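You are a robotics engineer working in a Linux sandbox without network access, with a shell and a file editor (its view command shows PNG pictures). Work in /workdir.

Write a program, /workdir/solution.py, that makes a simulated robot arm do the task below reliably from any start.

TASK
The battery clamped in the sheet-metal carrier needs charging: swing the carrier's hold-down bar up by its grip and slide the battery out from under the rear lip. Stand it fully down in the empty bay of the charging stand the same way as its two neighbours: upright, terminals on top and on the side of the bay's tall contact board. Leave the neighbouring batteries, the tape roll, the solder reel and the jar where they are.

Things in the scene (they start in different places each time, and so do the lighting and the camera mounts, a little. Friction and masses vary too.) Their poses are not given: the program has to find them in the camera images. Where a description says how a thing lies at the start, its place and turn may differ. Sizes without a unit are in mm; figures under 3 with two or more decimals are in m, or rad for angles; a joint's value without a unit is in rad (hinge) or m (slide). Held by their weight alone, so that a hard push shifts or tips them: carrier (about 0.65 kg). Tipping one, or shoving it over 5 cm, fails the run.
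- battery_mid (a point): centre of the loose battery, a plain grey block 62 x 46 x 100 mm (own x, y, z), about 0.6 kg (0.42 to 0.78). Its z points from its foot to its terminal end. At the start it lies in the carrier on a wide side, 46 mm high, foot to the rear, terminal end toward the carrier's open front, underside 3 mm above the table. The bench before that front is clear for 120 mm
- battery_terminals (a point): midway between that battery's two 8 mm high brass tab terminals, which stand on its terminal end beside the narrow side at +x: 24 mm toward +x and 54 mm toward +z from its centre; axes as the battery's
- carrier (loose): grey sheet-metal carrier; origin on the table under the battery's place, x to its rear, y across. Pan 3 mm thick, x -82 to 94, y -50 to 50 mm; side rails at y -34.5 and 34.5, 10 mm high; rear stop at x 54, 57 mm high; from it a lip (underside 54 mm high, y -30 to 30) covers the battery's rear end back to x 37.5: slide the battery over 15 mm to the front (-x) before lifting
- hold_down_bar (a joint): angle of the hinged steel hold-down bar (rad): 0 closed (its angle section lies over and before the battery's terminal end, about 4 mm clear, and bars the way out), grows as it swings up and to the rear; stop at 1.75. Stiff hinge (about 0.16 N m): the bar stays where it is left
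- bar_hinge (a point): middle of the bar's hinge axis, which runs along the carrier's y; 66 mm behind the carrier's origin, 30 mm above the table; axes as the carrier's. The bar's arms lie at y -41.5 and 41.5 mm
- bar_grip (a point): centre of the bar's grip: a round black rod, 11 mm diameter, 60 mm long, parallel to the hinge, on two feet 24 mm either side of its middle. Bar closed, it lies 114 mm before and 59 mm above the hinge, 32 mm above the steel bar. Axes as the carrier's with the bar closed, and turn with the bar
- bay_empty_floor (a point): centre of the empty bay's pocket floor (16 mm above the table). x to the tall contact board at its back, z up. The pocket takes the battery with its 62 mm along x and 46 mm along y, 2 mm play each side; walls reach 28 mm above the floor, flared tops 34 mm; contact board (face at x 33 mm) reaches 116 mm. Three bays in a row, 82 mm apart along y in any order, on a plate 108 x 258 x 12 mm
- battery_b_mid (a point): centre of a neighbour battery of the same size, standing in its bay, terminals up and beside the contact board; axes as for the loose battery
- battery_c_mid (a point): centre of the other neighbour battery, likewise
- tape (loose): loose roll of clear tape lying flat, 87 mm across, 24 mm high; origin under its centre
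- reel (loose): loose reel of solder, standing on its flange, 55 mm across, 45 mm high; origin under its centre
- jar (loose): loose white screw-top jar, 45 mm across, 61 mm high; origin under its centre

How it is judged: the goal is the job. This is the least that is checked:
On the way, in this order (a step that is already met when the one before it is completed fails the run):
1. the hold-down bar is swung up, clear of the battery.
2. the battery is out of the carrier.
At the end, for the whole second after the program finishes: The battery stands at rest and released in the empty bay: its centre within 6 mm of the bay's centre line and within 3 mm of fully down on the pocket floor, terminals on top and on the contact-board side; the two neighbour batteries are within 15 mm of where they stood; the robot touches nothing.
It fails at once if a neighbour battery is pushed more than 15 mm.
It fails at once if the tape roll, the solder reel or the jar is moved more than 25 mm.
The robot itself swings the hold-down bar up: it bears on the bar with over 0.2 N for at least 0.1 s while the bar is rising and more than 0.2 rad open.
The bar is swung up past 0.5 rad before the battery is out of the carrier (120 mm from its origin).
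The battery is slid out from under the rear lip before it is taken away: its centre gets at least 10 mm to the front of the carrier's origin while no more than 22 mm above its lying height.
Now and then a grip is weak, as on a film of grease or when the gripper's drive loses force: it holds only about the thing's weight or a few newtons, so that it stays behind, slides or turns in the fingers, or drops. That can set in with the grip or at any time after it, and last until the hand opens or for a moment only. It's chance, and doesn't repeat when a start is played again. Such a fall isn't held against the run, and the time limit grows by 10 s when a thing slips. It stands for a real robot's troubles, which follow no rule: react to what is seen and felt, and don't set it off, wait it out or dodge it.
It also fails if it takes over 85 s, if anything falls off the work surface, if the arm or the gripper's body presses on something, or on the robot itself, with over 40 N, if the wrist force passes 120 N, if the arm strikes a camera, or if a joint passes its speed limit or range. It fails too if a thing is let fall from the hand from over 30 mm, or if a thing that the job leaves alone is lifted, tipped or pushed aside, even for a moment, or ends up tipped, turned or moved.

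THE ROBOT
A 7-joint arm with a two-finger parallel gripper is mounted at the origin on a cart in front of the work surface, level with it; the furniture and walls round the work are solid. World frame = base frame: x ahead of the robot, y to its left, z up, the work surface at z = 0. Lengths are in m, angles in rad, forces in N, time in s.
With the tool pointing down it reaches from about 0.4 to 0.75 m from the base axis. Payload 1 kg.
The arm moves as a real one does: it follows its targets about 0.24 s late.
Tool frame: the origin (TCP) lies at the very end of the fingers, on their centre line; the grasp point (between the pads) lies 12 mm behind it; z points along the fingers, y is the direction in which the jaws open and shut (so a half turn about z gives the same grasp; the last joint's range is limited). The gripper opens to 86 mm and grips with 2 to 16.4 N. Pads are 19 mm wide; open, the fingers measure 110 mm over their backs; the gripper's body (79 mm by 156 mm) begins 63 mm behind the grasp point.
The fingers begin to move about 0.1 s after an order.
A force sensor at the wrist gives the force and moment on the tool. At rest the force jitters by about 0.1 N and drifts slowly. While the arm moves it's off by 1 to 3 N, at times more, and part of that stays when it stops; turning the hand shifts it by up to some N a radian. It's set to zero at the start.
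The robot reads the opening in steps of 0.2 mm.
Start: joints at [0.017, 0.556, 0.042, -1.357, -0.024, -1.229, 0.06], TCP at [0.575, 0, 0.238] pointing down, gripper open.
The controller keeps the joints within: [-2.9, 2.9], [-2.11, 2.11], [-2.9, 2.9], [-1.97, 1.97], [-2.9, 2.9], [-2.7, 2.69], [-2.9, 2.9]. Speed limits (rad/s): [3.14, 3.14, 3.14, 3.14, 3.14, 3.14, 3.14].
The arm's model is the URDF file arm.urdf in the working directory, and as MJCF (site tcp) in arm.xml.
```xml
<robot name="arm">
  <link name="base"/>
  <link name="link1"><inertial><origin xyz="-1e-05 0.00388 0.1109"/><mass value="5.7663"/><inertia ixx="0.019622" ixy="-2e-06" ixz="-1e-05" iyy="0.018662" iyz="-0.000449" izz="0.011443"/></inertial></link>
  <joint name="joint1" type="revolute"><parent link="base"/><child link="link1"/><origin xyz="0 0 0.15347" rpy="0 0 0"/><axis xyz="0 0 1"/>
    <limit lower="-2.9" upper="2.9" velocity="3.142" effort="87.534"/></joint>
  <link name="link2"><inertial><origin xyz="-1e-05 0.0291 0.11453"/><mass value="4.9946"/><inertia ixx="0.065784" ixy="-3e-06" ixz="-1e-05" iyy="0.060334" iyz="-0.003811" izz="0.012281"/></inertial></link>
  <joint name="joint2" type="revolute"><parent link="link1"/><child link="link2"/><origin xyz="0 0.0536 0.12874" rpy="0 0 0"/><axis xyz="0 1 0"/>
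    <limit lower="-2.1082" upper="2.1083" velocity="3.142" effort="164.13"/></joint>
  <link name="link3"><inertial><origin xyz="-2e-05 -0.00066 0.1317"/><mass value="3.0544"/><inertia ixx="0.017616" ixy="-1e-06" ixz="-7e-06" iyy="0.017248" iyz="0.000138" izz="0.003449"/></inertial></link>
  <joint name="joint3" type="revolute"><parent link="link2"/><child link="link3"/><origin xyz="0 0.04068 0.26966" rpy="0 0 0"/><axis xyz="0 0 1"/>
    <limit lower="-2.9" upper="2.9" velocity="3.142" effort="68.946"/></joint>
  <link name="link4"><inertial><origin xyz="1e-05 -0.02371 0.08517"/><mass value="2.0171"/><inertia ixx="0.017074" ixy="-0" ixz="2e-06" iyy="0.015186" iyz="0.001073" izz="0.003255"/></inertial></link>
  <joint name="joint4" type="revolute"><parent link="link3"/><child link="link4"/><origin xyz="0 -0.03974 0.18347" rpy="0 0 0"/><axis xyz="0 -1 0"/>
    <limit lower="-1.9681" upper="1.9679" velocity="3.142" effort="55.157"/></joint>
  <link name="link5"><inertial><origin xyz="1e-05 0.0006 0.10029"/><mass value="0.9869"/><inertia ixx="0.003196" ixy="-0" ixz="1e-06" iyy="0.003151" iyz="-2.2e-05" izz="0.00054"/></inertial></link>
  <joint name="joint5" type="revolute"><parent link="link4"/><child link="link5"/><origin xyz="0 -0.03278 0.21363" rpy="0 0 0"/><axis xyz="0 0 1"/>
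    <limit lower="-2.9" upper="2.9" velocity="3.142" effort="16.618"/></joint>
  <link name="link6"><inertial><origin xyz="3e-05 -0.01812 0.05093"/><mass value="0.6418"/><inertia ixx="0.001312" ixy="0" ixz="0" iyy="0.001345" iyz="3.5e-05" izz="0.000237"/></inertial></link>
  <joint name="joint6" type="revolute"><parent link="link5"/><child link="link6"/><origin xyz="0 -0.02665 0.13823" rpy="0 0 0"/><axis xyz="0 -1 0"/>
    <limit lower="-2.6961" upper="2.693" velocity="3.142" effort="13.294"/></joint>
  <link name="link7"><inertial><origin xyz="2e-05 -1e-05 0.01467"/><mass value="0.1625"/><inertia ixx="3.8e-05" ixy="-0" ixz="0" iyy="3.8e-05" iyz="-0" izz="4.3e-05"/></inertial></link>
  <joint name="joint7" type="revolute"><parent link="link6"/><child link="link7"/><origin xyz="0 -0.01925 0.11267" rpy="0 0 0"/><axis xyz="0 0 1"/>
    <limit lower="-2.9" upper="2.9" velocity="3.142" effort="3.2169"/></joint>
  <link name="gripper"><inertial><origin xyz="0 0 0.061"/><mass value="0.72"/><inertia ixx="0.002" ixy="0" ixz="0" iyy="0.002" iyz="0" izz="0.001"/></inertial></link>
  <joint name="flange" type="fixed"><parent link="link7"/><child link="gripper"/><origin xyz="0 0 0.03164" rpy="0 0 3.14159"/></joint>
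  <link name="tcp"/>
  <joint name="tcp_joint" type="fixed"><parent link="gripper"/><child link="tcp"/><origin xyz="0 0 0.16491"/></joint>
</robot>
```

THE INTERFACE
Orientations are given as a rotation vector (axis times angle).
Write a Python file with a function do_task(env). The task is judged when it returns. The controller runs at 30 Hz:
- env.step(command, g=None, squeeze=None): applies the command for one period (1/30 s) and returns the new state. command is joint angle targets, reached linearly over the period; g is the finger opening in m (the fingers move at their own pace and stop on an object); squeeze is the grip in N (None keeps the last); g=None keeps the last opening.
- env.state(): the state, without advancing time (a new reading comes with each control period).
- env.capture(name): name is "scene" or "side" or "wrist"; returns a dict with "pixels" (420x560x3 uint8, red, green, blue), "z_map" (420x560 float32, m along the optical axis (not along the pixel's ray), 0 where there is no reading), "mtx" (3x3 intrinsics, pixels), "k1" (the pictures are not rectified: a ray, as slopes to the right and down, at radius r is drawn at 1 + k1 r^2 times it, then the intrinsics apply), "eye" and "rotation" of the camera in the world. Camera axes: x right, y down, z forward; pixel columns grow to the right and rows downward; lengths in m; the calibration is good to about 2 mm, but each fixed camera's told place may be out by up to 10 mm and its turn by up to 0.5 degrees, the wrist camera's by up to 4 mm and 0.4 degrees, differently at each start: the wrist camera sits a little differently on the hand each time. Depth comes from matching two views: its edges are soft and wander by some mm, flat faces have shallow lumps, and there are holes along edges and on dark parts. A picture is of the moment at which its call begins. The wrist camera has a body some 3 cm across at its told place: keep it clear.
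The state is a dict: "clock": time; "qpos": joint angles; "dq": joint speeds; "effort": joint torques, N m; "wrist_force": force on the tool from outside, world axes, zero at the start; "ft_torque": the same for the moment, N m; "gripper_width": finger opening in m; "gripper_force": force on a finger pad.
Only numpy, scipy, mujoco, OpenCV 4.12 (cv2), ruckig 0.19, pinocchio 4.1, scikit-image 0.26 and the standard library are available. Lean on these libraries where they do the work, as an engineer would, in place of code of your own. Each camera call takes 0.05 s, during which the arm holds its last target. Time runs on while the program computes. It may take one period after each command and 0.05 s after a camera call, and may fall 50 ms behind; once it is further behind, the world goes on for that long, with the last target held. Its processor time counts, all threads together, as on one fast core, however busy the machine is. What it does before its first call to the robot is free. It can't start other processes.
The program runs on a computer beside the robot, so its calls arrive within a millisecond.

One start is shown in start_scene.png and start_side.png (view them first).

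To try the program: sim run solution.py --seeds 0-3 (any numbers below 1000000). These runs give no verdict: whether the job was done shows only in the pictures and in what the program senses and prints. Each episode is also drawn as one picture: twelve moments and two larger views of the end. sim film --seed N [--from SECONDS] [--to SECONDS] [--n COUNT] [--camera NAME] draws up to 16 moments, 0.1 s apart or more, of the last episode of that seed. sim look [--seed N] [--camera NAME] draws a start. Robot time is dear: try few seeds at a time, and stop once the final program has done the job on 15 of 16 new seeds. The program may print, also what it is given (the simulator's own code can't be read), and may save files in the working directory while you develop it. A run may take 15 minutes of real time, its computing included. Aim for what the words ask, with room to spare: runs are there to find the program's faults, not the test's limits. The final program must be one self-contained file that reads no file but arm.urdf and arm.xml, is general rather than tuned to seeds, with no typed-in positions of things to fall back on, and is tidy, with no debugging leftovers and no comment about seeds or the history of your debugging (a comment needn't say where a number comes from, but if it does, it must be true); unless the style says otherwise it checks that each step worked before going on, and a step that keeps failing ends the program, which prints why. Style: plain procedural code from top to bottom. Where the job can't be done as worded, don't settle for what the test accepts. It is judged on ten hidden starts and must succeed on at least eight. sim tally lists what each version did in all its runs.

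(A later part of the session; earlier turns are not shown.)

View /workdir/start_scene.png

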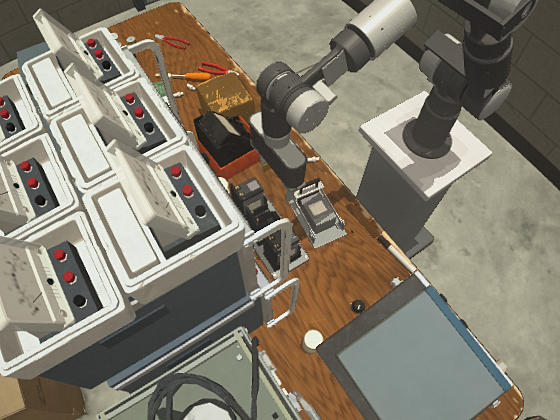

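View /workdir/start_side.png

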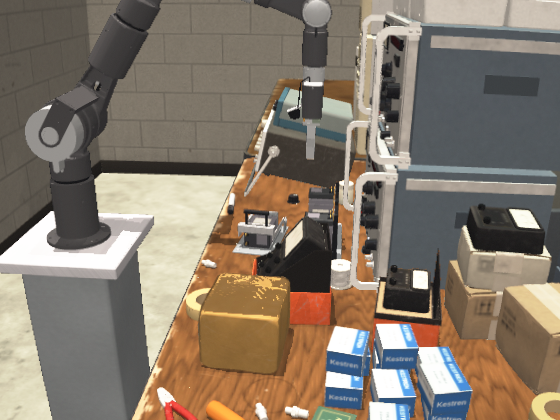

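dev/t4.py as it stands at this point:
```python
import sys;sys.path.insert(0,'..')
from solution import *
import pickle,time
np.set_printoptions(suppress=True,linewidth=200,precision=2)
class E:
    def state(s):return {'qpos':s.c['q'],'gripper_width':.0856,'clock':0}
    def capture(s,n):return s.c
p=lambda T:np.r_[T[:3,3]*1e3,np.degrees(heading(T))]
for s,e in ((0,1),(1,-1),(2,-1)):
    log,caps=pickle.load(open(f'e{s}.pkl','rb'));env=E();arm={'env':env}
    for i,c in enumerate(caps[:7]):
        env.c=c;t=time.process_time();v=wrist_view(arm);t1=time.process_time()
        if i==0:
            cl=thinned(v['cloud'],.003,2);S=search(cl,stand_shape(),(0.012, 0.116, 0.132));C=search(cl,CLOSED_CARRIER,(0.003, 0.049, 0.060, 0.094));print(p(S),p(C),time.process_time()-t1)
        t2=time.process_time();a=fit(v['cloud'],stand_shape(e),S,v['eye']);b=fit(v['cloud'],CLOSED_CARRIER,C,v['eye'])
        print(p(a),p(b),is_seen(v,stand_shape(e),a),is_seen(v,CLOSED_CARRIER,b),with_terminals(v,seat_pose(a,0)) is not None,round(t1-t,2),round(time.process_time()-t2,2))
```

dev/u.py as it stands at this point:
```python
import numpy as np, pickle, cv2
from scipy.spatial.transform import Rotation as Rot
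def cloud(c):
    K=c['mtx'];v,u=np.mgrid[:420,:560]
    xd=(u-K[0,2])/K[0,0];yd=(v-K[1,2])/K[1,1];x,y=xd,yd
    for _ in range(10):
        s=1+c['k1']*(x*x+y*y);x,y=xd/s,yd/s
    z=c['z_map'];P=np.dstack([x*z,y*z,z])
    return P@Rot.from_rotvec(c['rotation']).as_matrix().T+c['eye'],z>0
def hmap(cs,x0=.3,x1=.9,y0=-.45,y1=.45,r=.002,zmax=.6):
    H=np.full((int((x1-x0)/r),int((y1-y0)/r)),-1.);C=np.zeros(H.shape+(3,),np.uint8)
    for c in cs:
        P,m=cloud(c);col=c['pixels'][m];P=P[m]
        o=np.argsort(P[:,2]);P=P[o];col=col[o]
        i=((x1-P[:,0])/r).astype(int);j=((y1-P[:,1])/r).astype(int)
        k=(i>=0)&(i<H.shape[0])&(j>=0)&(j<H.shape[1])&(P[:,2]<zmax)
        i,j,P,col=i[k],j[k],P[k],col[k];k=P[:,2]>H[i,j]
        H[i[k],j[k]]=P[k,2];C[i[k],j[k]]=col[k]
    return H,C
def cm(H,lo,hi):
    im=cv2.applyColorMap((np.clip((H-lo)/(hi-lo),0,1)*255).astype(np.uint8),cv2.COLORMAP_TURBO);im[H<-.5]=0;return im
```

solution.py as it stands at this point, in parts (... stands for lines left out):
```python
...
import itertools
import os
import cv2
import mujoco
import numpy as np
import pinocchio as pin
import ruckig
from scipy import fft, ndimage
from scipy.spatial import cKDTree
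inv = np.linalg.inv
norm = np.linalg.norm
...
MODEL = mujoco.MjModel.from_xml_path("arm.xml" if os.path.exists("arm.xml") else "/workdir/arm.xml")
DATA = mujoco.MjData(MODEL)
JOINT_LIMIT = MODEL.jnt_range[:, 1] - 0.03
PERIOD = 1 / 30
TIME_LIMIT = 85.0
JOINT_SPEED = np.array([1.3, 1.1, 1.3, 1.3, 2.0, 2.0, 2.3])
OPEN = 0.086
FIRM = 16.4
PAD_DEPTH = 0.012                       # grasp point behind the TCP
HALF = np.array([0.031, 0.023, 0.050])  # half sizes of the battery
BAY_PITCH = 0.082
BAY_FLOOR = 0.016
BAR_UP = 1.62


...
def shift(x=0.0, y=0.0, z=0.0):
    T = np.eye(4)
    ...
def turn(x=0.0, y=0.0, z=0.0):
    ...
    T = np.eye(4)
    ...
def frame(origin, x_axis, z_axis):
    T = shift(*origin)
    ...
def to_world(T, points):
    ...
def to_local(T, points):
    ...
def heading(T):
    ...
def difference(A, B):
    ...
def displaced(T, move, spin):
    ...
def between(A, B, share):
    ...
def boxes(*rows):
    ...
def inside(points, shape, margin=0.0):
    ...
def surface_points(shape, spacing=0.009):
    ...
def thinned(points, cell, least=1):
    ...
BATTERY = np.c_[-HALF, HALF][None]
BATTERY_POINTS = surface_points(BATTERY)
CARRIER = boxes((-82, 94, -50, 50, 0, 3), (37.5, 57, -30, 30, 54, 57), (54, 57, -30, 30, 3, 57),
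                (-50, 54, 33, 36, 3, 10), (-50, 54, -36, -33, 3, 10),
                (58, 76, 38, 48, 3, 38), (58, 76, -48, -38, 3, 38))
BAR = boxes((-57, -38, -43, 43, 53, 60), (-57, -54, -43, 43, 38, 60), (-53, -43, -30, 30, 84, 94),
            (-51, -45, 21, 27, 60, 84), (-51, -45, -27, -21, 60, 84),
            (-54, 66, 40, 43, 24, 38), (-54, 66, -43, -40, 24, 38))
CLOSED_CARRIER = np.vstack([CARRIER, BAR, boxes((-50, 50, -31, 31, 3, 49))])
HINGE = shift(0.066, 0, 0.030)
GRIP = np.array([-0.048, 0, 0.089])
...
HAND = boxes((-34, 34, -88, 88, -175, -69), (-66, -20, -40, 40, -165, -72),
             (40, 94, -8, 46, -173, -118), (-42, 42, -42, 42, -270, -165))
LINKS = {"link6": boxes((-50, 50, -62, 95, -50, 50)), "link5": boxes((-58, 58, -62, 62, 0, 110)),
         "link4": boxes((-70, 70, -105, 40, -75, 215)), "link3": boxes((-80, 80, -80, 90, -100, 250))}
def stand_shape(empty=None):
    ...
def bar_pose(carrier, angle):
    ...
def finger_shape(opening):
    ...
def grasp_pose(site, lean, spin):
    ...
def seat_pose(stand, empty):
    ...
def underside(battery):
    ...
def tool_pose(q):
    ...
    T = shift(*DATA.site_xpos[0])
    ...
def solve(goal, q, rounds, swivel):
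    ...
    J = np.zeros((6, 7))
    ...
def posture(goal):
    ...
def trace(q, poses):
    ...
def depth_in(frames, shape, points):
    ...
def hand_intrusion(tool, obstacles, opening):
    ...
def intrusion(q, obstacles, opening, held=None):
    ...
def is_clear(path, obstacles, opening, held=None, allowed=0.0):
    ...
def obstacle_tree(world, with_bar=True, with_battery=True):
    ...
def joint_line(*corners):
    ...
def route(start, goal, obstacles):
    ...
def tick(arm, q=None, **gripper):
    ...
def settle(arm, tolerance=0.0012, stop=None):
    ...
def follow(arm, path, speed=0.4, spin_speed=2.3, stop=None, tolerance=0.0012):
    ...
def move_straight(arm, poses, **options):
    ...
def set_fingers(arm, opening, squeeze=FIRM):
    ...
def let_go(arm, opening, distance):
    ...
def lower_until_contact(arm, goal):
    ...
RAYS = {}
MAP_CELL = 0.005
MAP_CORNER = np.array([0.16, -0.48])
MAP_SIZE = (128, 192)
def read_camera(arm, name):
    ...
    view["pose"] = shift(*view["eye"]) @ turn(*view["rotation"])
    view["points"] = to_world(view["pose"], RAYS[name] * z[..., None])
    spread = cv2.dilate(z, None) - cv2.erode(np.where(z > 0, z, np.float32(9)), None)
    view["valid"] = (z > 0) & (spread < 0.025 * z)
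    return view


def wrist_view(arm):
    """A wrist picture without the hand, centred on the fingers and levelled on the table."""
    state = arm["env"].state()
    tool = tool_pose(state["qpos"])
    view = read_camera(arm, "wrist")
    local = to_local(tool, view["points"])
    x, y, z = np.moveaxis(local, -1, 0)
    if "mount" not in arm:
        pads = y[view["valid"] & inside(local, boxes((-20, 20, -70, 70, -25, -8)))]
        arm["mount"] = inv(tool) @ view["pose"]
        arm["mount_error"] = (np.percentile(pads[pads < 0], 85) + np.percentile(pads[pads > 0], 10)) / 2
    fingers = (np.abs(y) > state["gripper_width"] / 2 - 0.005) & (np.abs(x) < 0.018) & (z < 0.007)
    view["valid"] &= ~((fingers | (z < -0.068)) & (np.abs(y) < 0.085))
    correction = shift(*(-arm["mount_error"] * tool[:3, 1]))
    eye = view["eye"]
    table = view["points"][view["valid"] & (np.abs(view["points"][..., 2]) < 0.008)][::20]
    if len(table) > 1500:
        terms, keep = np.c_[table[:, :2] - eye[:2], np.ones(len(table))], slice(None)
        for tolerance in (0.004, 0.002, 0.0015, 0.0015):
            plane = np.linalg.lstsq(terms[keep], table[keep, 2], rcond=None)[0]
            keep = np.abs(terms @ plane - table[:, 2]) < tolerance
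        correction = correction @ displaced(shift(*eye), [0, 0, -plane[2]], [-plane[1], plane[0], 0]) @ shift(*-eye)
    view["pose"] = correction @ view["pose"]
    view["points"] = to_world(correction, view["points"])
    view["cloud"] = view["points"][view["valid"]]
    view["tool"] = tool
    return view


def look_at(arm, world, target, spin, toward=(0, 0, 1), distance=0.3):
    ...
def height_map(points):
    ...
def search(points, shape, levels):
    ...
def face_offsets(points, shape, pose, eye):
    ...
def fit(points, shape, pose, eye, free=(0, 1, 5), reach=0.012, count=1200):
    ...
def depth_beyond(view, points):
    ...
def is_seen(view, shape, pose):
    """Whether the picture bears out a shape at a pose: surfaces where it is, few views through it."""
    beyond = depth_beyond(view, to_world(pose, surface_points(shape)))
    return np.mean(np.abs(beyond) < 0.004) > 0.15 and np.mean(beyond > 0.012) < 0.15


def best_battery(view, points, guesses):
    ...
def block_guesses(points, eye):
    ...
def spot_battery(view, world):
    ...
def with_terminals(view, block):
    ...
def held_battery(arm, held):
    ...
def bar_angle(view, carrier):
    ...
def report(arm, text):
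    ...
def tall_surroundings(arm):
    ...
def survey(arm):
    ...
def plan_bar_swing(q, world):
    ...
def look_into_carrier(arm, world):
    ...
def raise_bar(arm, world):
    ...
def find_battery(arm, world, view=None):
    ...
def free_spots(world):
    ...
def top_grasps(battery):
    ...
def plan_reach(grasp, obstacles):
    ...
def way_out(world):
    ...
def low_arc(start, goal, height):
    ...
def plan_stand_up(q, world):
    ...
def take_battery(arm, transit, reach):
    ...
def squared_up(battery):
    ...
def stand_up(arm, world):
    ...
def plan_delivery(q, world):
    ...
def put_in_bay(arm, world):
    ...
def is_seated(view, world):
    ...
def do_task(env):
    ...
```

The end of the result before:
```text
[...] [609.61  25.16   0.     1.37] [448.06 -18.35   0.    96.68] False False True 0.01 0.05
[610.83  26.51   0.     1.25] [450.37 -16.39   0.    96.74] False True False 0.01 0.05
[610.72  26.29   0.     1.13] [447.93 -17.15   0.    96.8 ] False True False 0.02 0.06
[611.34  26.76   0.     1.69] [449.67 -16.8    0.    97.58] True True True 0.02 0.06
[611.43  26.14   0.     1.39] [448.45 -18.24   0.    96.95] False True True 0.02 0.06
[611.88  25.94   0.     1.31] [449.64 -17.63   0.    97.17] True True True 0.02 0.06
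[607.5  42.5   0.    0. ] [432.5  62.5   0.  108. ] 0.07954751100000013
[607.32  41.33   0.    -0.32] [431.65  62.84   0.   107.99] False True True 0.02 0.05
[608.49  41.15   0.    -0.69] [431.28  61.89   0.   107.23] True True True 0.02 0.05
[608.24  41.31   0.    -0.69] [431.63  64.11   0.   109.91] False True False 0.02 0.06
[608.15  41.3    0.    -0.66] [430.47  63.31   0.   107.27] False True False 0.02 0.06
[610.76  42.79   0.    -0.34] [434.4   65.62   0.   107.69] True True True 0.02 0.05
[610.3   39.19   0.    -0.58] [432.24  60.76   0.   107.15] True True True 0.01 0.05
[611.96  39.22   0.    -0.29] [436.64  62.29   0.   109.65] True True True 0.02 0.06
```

```bash
cd /workdir; cat > dev/ed.py <<'E'
def sub(*pairs):
    s=open('/workdir/solution.py').read()
    for a,b in zip(pairs[::2],pairs[1::2]):
        assert s.count(a)==1,(s.count(a),a);s=s.replace(a,b)
    open('/workdir/solution.py','w').write(s)
E
cd dev; python3 - <<'E'
from ed import sub
sub('''        pads = y[view["valid"] & inside(local, boxes((-20, 20, -70, 70, -25, -8)))]
        arm["mount"] = inv(tool) @ view["pose"]
        arm["mount_error"] = (np.percentile(pads[pads < 0], 85) + np.percentile(pads[pads > 0], 10)) / 2
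''','''        arm["mount"] = inv(tool) @ view["pose"]
        arm["mount_error"] = mount_error(local[view["valid"]])
''','''shift(*(-arm["mount_error"] * tool[:3, 1]))''','''shift(*(tool[:3, :2] @ -arm["mount_error"]))''',
'''def wrist_view(arm):''','''def mount_error(points):
    """How far, along the tool's x and y, the camera sees the open pads from where they are."""
    pads = points[inside(points, boxes((-20, 20, -70, 70, -25, -8)))]
    left, right = pads[pads[:, 1] < 0], pads[pads[:, 1] > 0]
    edge = (np.percentile(left[:, 0], 90) + np.percentile(right[:, 0], 90)) / 2
    middle = (np.percentile(left[:, 1], 85) + np.percentile(right[:, 1], 10)) / 2
    return np.array([edge - PAD_WIDTH / 2, middle])


def wrist_view(arm):''','PAD_DEPTH = 0.012 ','PAD_WIDTH = 0.019\nPAD_DEPTH = 0.012 ',
'''    return np.mean(np.abs(beyond) < 0.004) > 0.15 and np.mean(beyond > 0.012) < 0.15''',
'''    return np.mean(np.abs(beyond) < 0.005) > 0.05 + 1.5 * np.mean(beyond > 0.012)''')
E
OMP_NUM_THREADS=1 python3 t4.py
cat > t5.py <<'E'
import sys;sys.path.insert(0,'..')
from solution import *
import solution as S
import pickle,time
np.set_printoptions(suppress=True,linewidth=200,precision=2)
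D=pickle.load(open('s1.pkl','rb'));log,caps=pickle.load(open('e1.pkl','rb'))
class E:
    def state(s):return {'qpos':s.c['q'],'gripper_width':.0856,'clock':0}
    def capture(s,n):return s.c if n=='wrist' else D[n]
env=E();env.c=caps[0];arm={'env':env,'q':caps[0]['q']};it=iter(caps[1:3]);la=S.look_at
def f(*a,**k):env.c=next(it);return wrist_view(arm)
S.look_at=f;W=survey(arm);S.look_at=la;print(len(W['clutter']))
def fo(arm,path,**k):arm['q']=path[-1];arm['ok']=1
S.follow=fo;S.wrist_view=lambda a:None
rng=np.random.default_rng(int(sys.argv[1]))
for i in range(int(sys.argv[2])):
    w=dict(W);x,y,h=rng.uniform([.425,-.06,58],[.465,.16,118]);c=shift(x,y)@turn(z=np.radians(h))
    w.update(carrier=c,stand=shift(rng.uniform(.595,.615),rng.uniform(-.02,.15))@turn(z=rng.uniform(-.1,.1)),empty=int(rng.integers(-1,2)),battery=c@frame([0,0,.026],[0,1,0],[-1,0,0]))
    o=f"{x:.3f} {y:.3f} {h:.0f} bay {seat_pose(w['stand'],w['empty'])[:2,3]} ";t=time.process_time()
    def T():
        global t;a=time.process_time()-t;t=time.process_time();return f'({a:.2f})'
    try:
        arm['ok']=0;la(arm,w,c[:3,3]+[0,0,.04],0,c[:3,:3]@[-.25,0,1]);o+=f"L{arm['ok']}"
        r=plan_bar_swing(arm['q'],w);w['bar']=1.62;o+=' bar'+T();q=r[-1][-1];arm['q']=trace(q,[tool_pose(q)@shift(z=-.045)])[-1]
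        arm['ok']=0;la(arm,w,to_world(c,np.array([.02,0,.06])),heading(c),c[:3,:3]@[-.55,0,1]);o+=f" L{arm['ok']}"+T()
        for k in range(3):
            r=plan_stand_up(arm['q'],w);g=w['battery']=r[-1];o+=f" lean{np.degrees(np.arccos(-tool_pose(r[1][-1])[2,2])):.0f} q3 {r[1][-1][2]:.1f} q7 {r[1][-1][6]:.1f} {'UP' if g[2,2]>.7 else 'LAY'} {g[:2,3]} h{np.degrees(heading(g)):.0f}"+T()
            q=r[-2][-1];p=trace(q,[tool_pose(q)@shift(z=-.07)]);arm['q']=(p if p is not None else trace(q,[shift(z=.07)@tool_pose(q)]))[-1]
            arm['ok']=0;la(arm,w,np.r_[g[:2,3],.07],np.clip(heading(g) if g[2,2]>.7 else heading(tool_pose(q)),-2.3,2.3),distance=.26);o+=f" L{arm['ok']}"+T()
            if g[2,2]>.7:break
        r=plan_delivery(arm['q'],w);o+=f" del lean{np.degrees(np.arccos(-tool_pose(r[1][-1])[2,2])):.0f} q7 {r[1][-1][6]:.1f} top {max(tool_pose(q)[2,3] for q in r[-1]):.3f}"+T()
    except RuntimeError as e:o+=' FAIL '+str(e)+T()
    print(o)
E
OMP_NUM_THREADS=1 python3 t5.py 0 40
```

```text
[602.5  92.5   0.    0. ] [452.5 117.5   0.   78. ] 0.07216272499999998
[599.93  94.52   0.     2.96] [447.99 118.59   0.    79.23] True True True 0.06 0.05
[600.88  95.02   0.     2.91] [448.08 117.41   0.    79.83] True True True 0.02 0.05
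[601.73  95.62   0.     2.97] [450.33 118.52   0.    78.81] True True False 0.02 0.05
[600.82  95.66   0.     3.13] [447.93 118.49   0.    79.03] True True False 0.01 0.05
[601.17  95.99   0.     3.13] [447.94 119.09   0.    79.41] True True False 0.01 0.05
[602.05  95.45   0.     3.01] [449.62 118.62   0.    79.83] True True True 0.01 0.05
[601.8   96.05   0.     3.01] [448.67 118.91   0.    79.67] True True True 0.01 0.05
[612.5  27.5   0.    0. ] [452.5 -17.5   0.   96. ] 0.07179742600000005
[609.39  27.15   0.     1.52] [448.66 -18.79   0.    97.35] True True True 0.02 0.04
[610.4   25.2    0.     1.34] [448.97 -18.61   0.    96.65] True True True 0.01 0.05
[611.71  26.56   0.     1.25] [451.51 -16.7    0.    96.87] True True False 0.01 0.05
[611.61  26.29   0.     1.13] [448.79 -17.22   0.    96.76] True True False 0.01 0.05
[611.51  25.84   0.     1.49] [449.59 -17.57   0.    98.  ] True True True 0.01 0.05
[611.51  26.71   0.     1.42] [448.44 -17.3    0.    96.89] True True True 0.01 0.05
[611.19  25.81   0.     1.35] [449.03 -17.24   0.    97.05] True True True 0.01 0.05
[612.5  42.5   0.    0. ] [437.5  62.5   0.  108. ] 0.07172238499999994
[609.08  41.33   0.    -0.35] [433.49  62.84   0.   107.99] True True True 0.02 0.04
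[610.08  41.21   0.    -0.56] [433.    62.17   0.   107.19] True True True 0.02 0.04
[610.02  41.31   0.    -0.69] [436.2   65.03   0.   108.28] True True False 0.01 0.05
[609.99  41.3    0.    -0.66] [435.19  64.22   0.   109.7 ] True True False 0.01 0.05
[610.83  40.99   0.    -0.42] [435.62  64.65   0.   108.99] True True True 0.01 0.05
[610.23  40.83   0.    -0.56] [435.73  63.53   0.   108.54] True True True 0.01 0.05
[610.37  40.08   0.    -0.32] [435.54  63.53   0.   108.94] True True True 0.01 0.05
3359
0.450 -0.001 60 bay [0.6  0.12] L1 FAIL the bar's grip is out of reach(0.07)
0.454 0.060 114 bay [ 0.61 -0.02] L1 FAIL the bar's grip is out of reach(0.07)
0.426 0.101 69 bay [0.61 0.07] L1 FAIL the bar's grip is out of reach(0.06)
0.426 -0.033 98 bay [0.61 0.08] L1 FAIL the bar's grip is out of reach(0.07)
0.465 0.156 99 bay [0.61 0.18] L1 FAIL the bar's grip is out of reach(0.06)
0.454 0.056 77 bay [0.61 0.05] L1 FAIL the bar's grip is out of reach(0.06)
0.439 0.066 77 bay [ 0.61 -0.04] L1 FAIL the bar's grip is out of reach(0.06)
0.434 0.077 63 bay [0.62 0.2 ] L1 FAIL the bar's grip is out of reach(0.07)
0.460 -0.047 78 bay [0.59 0.14] L1 FAIL the bar's grip is out of reach(0.06)
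0.427 0.029 70 bay [ 0.59 -0.  ] L1 FAIL the bar's grip is out of reach(0.06)
0.452 -0.016 115 bay [0.6  0.08] L1 FAIL the bar's grip is out of reach(0.09)
0.443 0.150 88 bay [0.6  0.17] L1 FAIL the bar's grip is out of reach(0.06)
0.463 0.041 103 bay [ 0.61 -0.01] L1 FAIL the bar's grip is out of reach(0.07)
0.454 0.096 114 bay [0.6 0.1] L1 FAIL the bar's grip is out of reach(0.06)
0.464 -0.057 110 bay [0.61 0.14] L1 FAIL the bar's grip is out of reach(0.07)
0.461 0.121 87 bay [0.59 0.2 ] L1 FAIL the bar's grip is out of reach(0.06)
0.436 0.059 85 bay [ 0.62 -0.1 ] L1 FAIL the bar's grip is out of reach(0.06)
0.426 0.098 59 bay [0.61 0.07] L1 FAIL the bar's grip is out of reach(0.06)
0.428 0.125 62 bay [ 0.61 -0.03] L1 FAIL the bar's grip is out of reach(0.06)
0.435 -0.007 111 bay [0.6 0. ] L1 FAIL the bar's grip is out of reach(0.08)
0.448 0.062 107 bay [0.61 0.03] L1 FAIL the bar's grip is out of reach(0.07)
0.450 0.151 80 bay [0.6  0.16] L1 FAIL the bar's grip is out of reach(0.07)
0.431 0.029 113 bay [0.6 0.2] L1 FAIL the bar's grip is out of reach(0.08)
0.425 0.020 63 bay [0.6  0.11] L1 FAIL the bar's grip is out of reach(0.06)
0.463 -0.032 110 bay [ 0.6  -0.04] L1 FAIL the bar's grip is out of reach(0.07)
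0.464 0.111 77 bay [0.6  0.13] L1 FAIL the bar's grip is out of reach(0.07)
0.445 0.016 118 bay [ 0.61 -0.07] L1 FAIL the bar's grip is out of reach(0.08)
0.452 0.151 114 bay [0.61 0.21] L1 FAIL the bar's grip is out of reach(0.07)
0.431 0.087 101 bay [0.6  0.05] L1 FAIL the bar's grip is out of reach(0.07)
0.448 -0.017 90 bay [ 0.61 -0.  ] L1 FAIL the bar's grip is out of reach(0.06)
0.448 -0.059 104 bay [0.62 0.16] L1 FAIL the bar's grip is out of reach(0.07)
0.452 -0.017 93 bay [0.6  0.06] L1 FAIL the bar's grip is out of reach(0.06)
0.445 0.104 69 bay [ 0.61 -0.09] L1 FAIL the bar's grip is out of reach(0.06)
0.441 0.132 86 bay [0.62 0.03] L1 FAIL the bar's grip is out of reach(0.06)
0.430 -0.044 62 bay [0.61 0.01] L1 FAIL the bar's grip is out of reach(0.06)
0.452 0.010 101 bay [ 0.61 -0.02] L1 FAIL the bar's grip is out of reach(0.07)
0.429 0.067 70 bay [0.61 0.06] L1 FAIL the bar's grip is out of reach(0.06)
0.464 0.116 87 bay [0.61 0.  ] L1 FAIL the bar's grip is out of reach(0.06)
0.462 -0.046 108 bay [0.6  0.04] L1 FAIL the bar's grip is out of reach(0.08)
0.444 0.033 111 bay [0.59 0.18] L1 FAIL the bar's grip is out of reach(0.07)
```

```bash
cd /workdir/dev; sed -n '1,/^S.follow/p' t5.py > t6.py; cat >> t6.py <<'E'
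from u import cm
c=W['carrier'];others=obstacle_tree(W,with_bar=False)
for lean,a in((-.35,0),(.1,.8),(.55,1.6)):
    g=grasp_pose(c@shift(*to_world(bar_pose(np.eye(4),a),GRIP)),lean,-np.pi/2);q=posture(g);print(q,solve(g, np.array([0.4, 0.6, -0.3, -1.6, 0.0, -0.9, -heading(g)]), 25, 0.2),hand_intrusion(g,others,.03),None if q is None else (intrusion(q,others,.03),intrusion(posture(g@shift(z=-.04)),obstacle_tree(W),OPEN)))
cv2.imwrite('a.png',cv2.resize(np.vstack([cm(height_map(others.data),0,.5)[::-1,::-1],cm(W['bare']*1.,0,1)[::-1,::-1]]),None,fx=5,fy=5,interpolation=0))
E
python3 t6.py
```

View /workdir/dev/a.png

```text
3359
[-0.31  0.65  0.03 -1.76  0.39 -0.91 -0.68] [-0.31  0.65  0.03 -1.76  0.39 -0.91 -0.68] 0.0 (0.0, 0.0)
[ 0.38  0.54 -0.33 -1.82  0.09 -0.81 -0.09] [ 0.38  0.54 -0.33 -1.82  0.09 -0.81 -0.09] 0.0 (np.float64(0.011051988421627447), 0.0)
[ 0.74  0.66 -0.2  -1.82 -0.45 -0.98  0.75] [ 0.74  0.66 -0.2  -1.82 -0.45 -0.98  0.75] 0.0 (0.0, 0.0)
```

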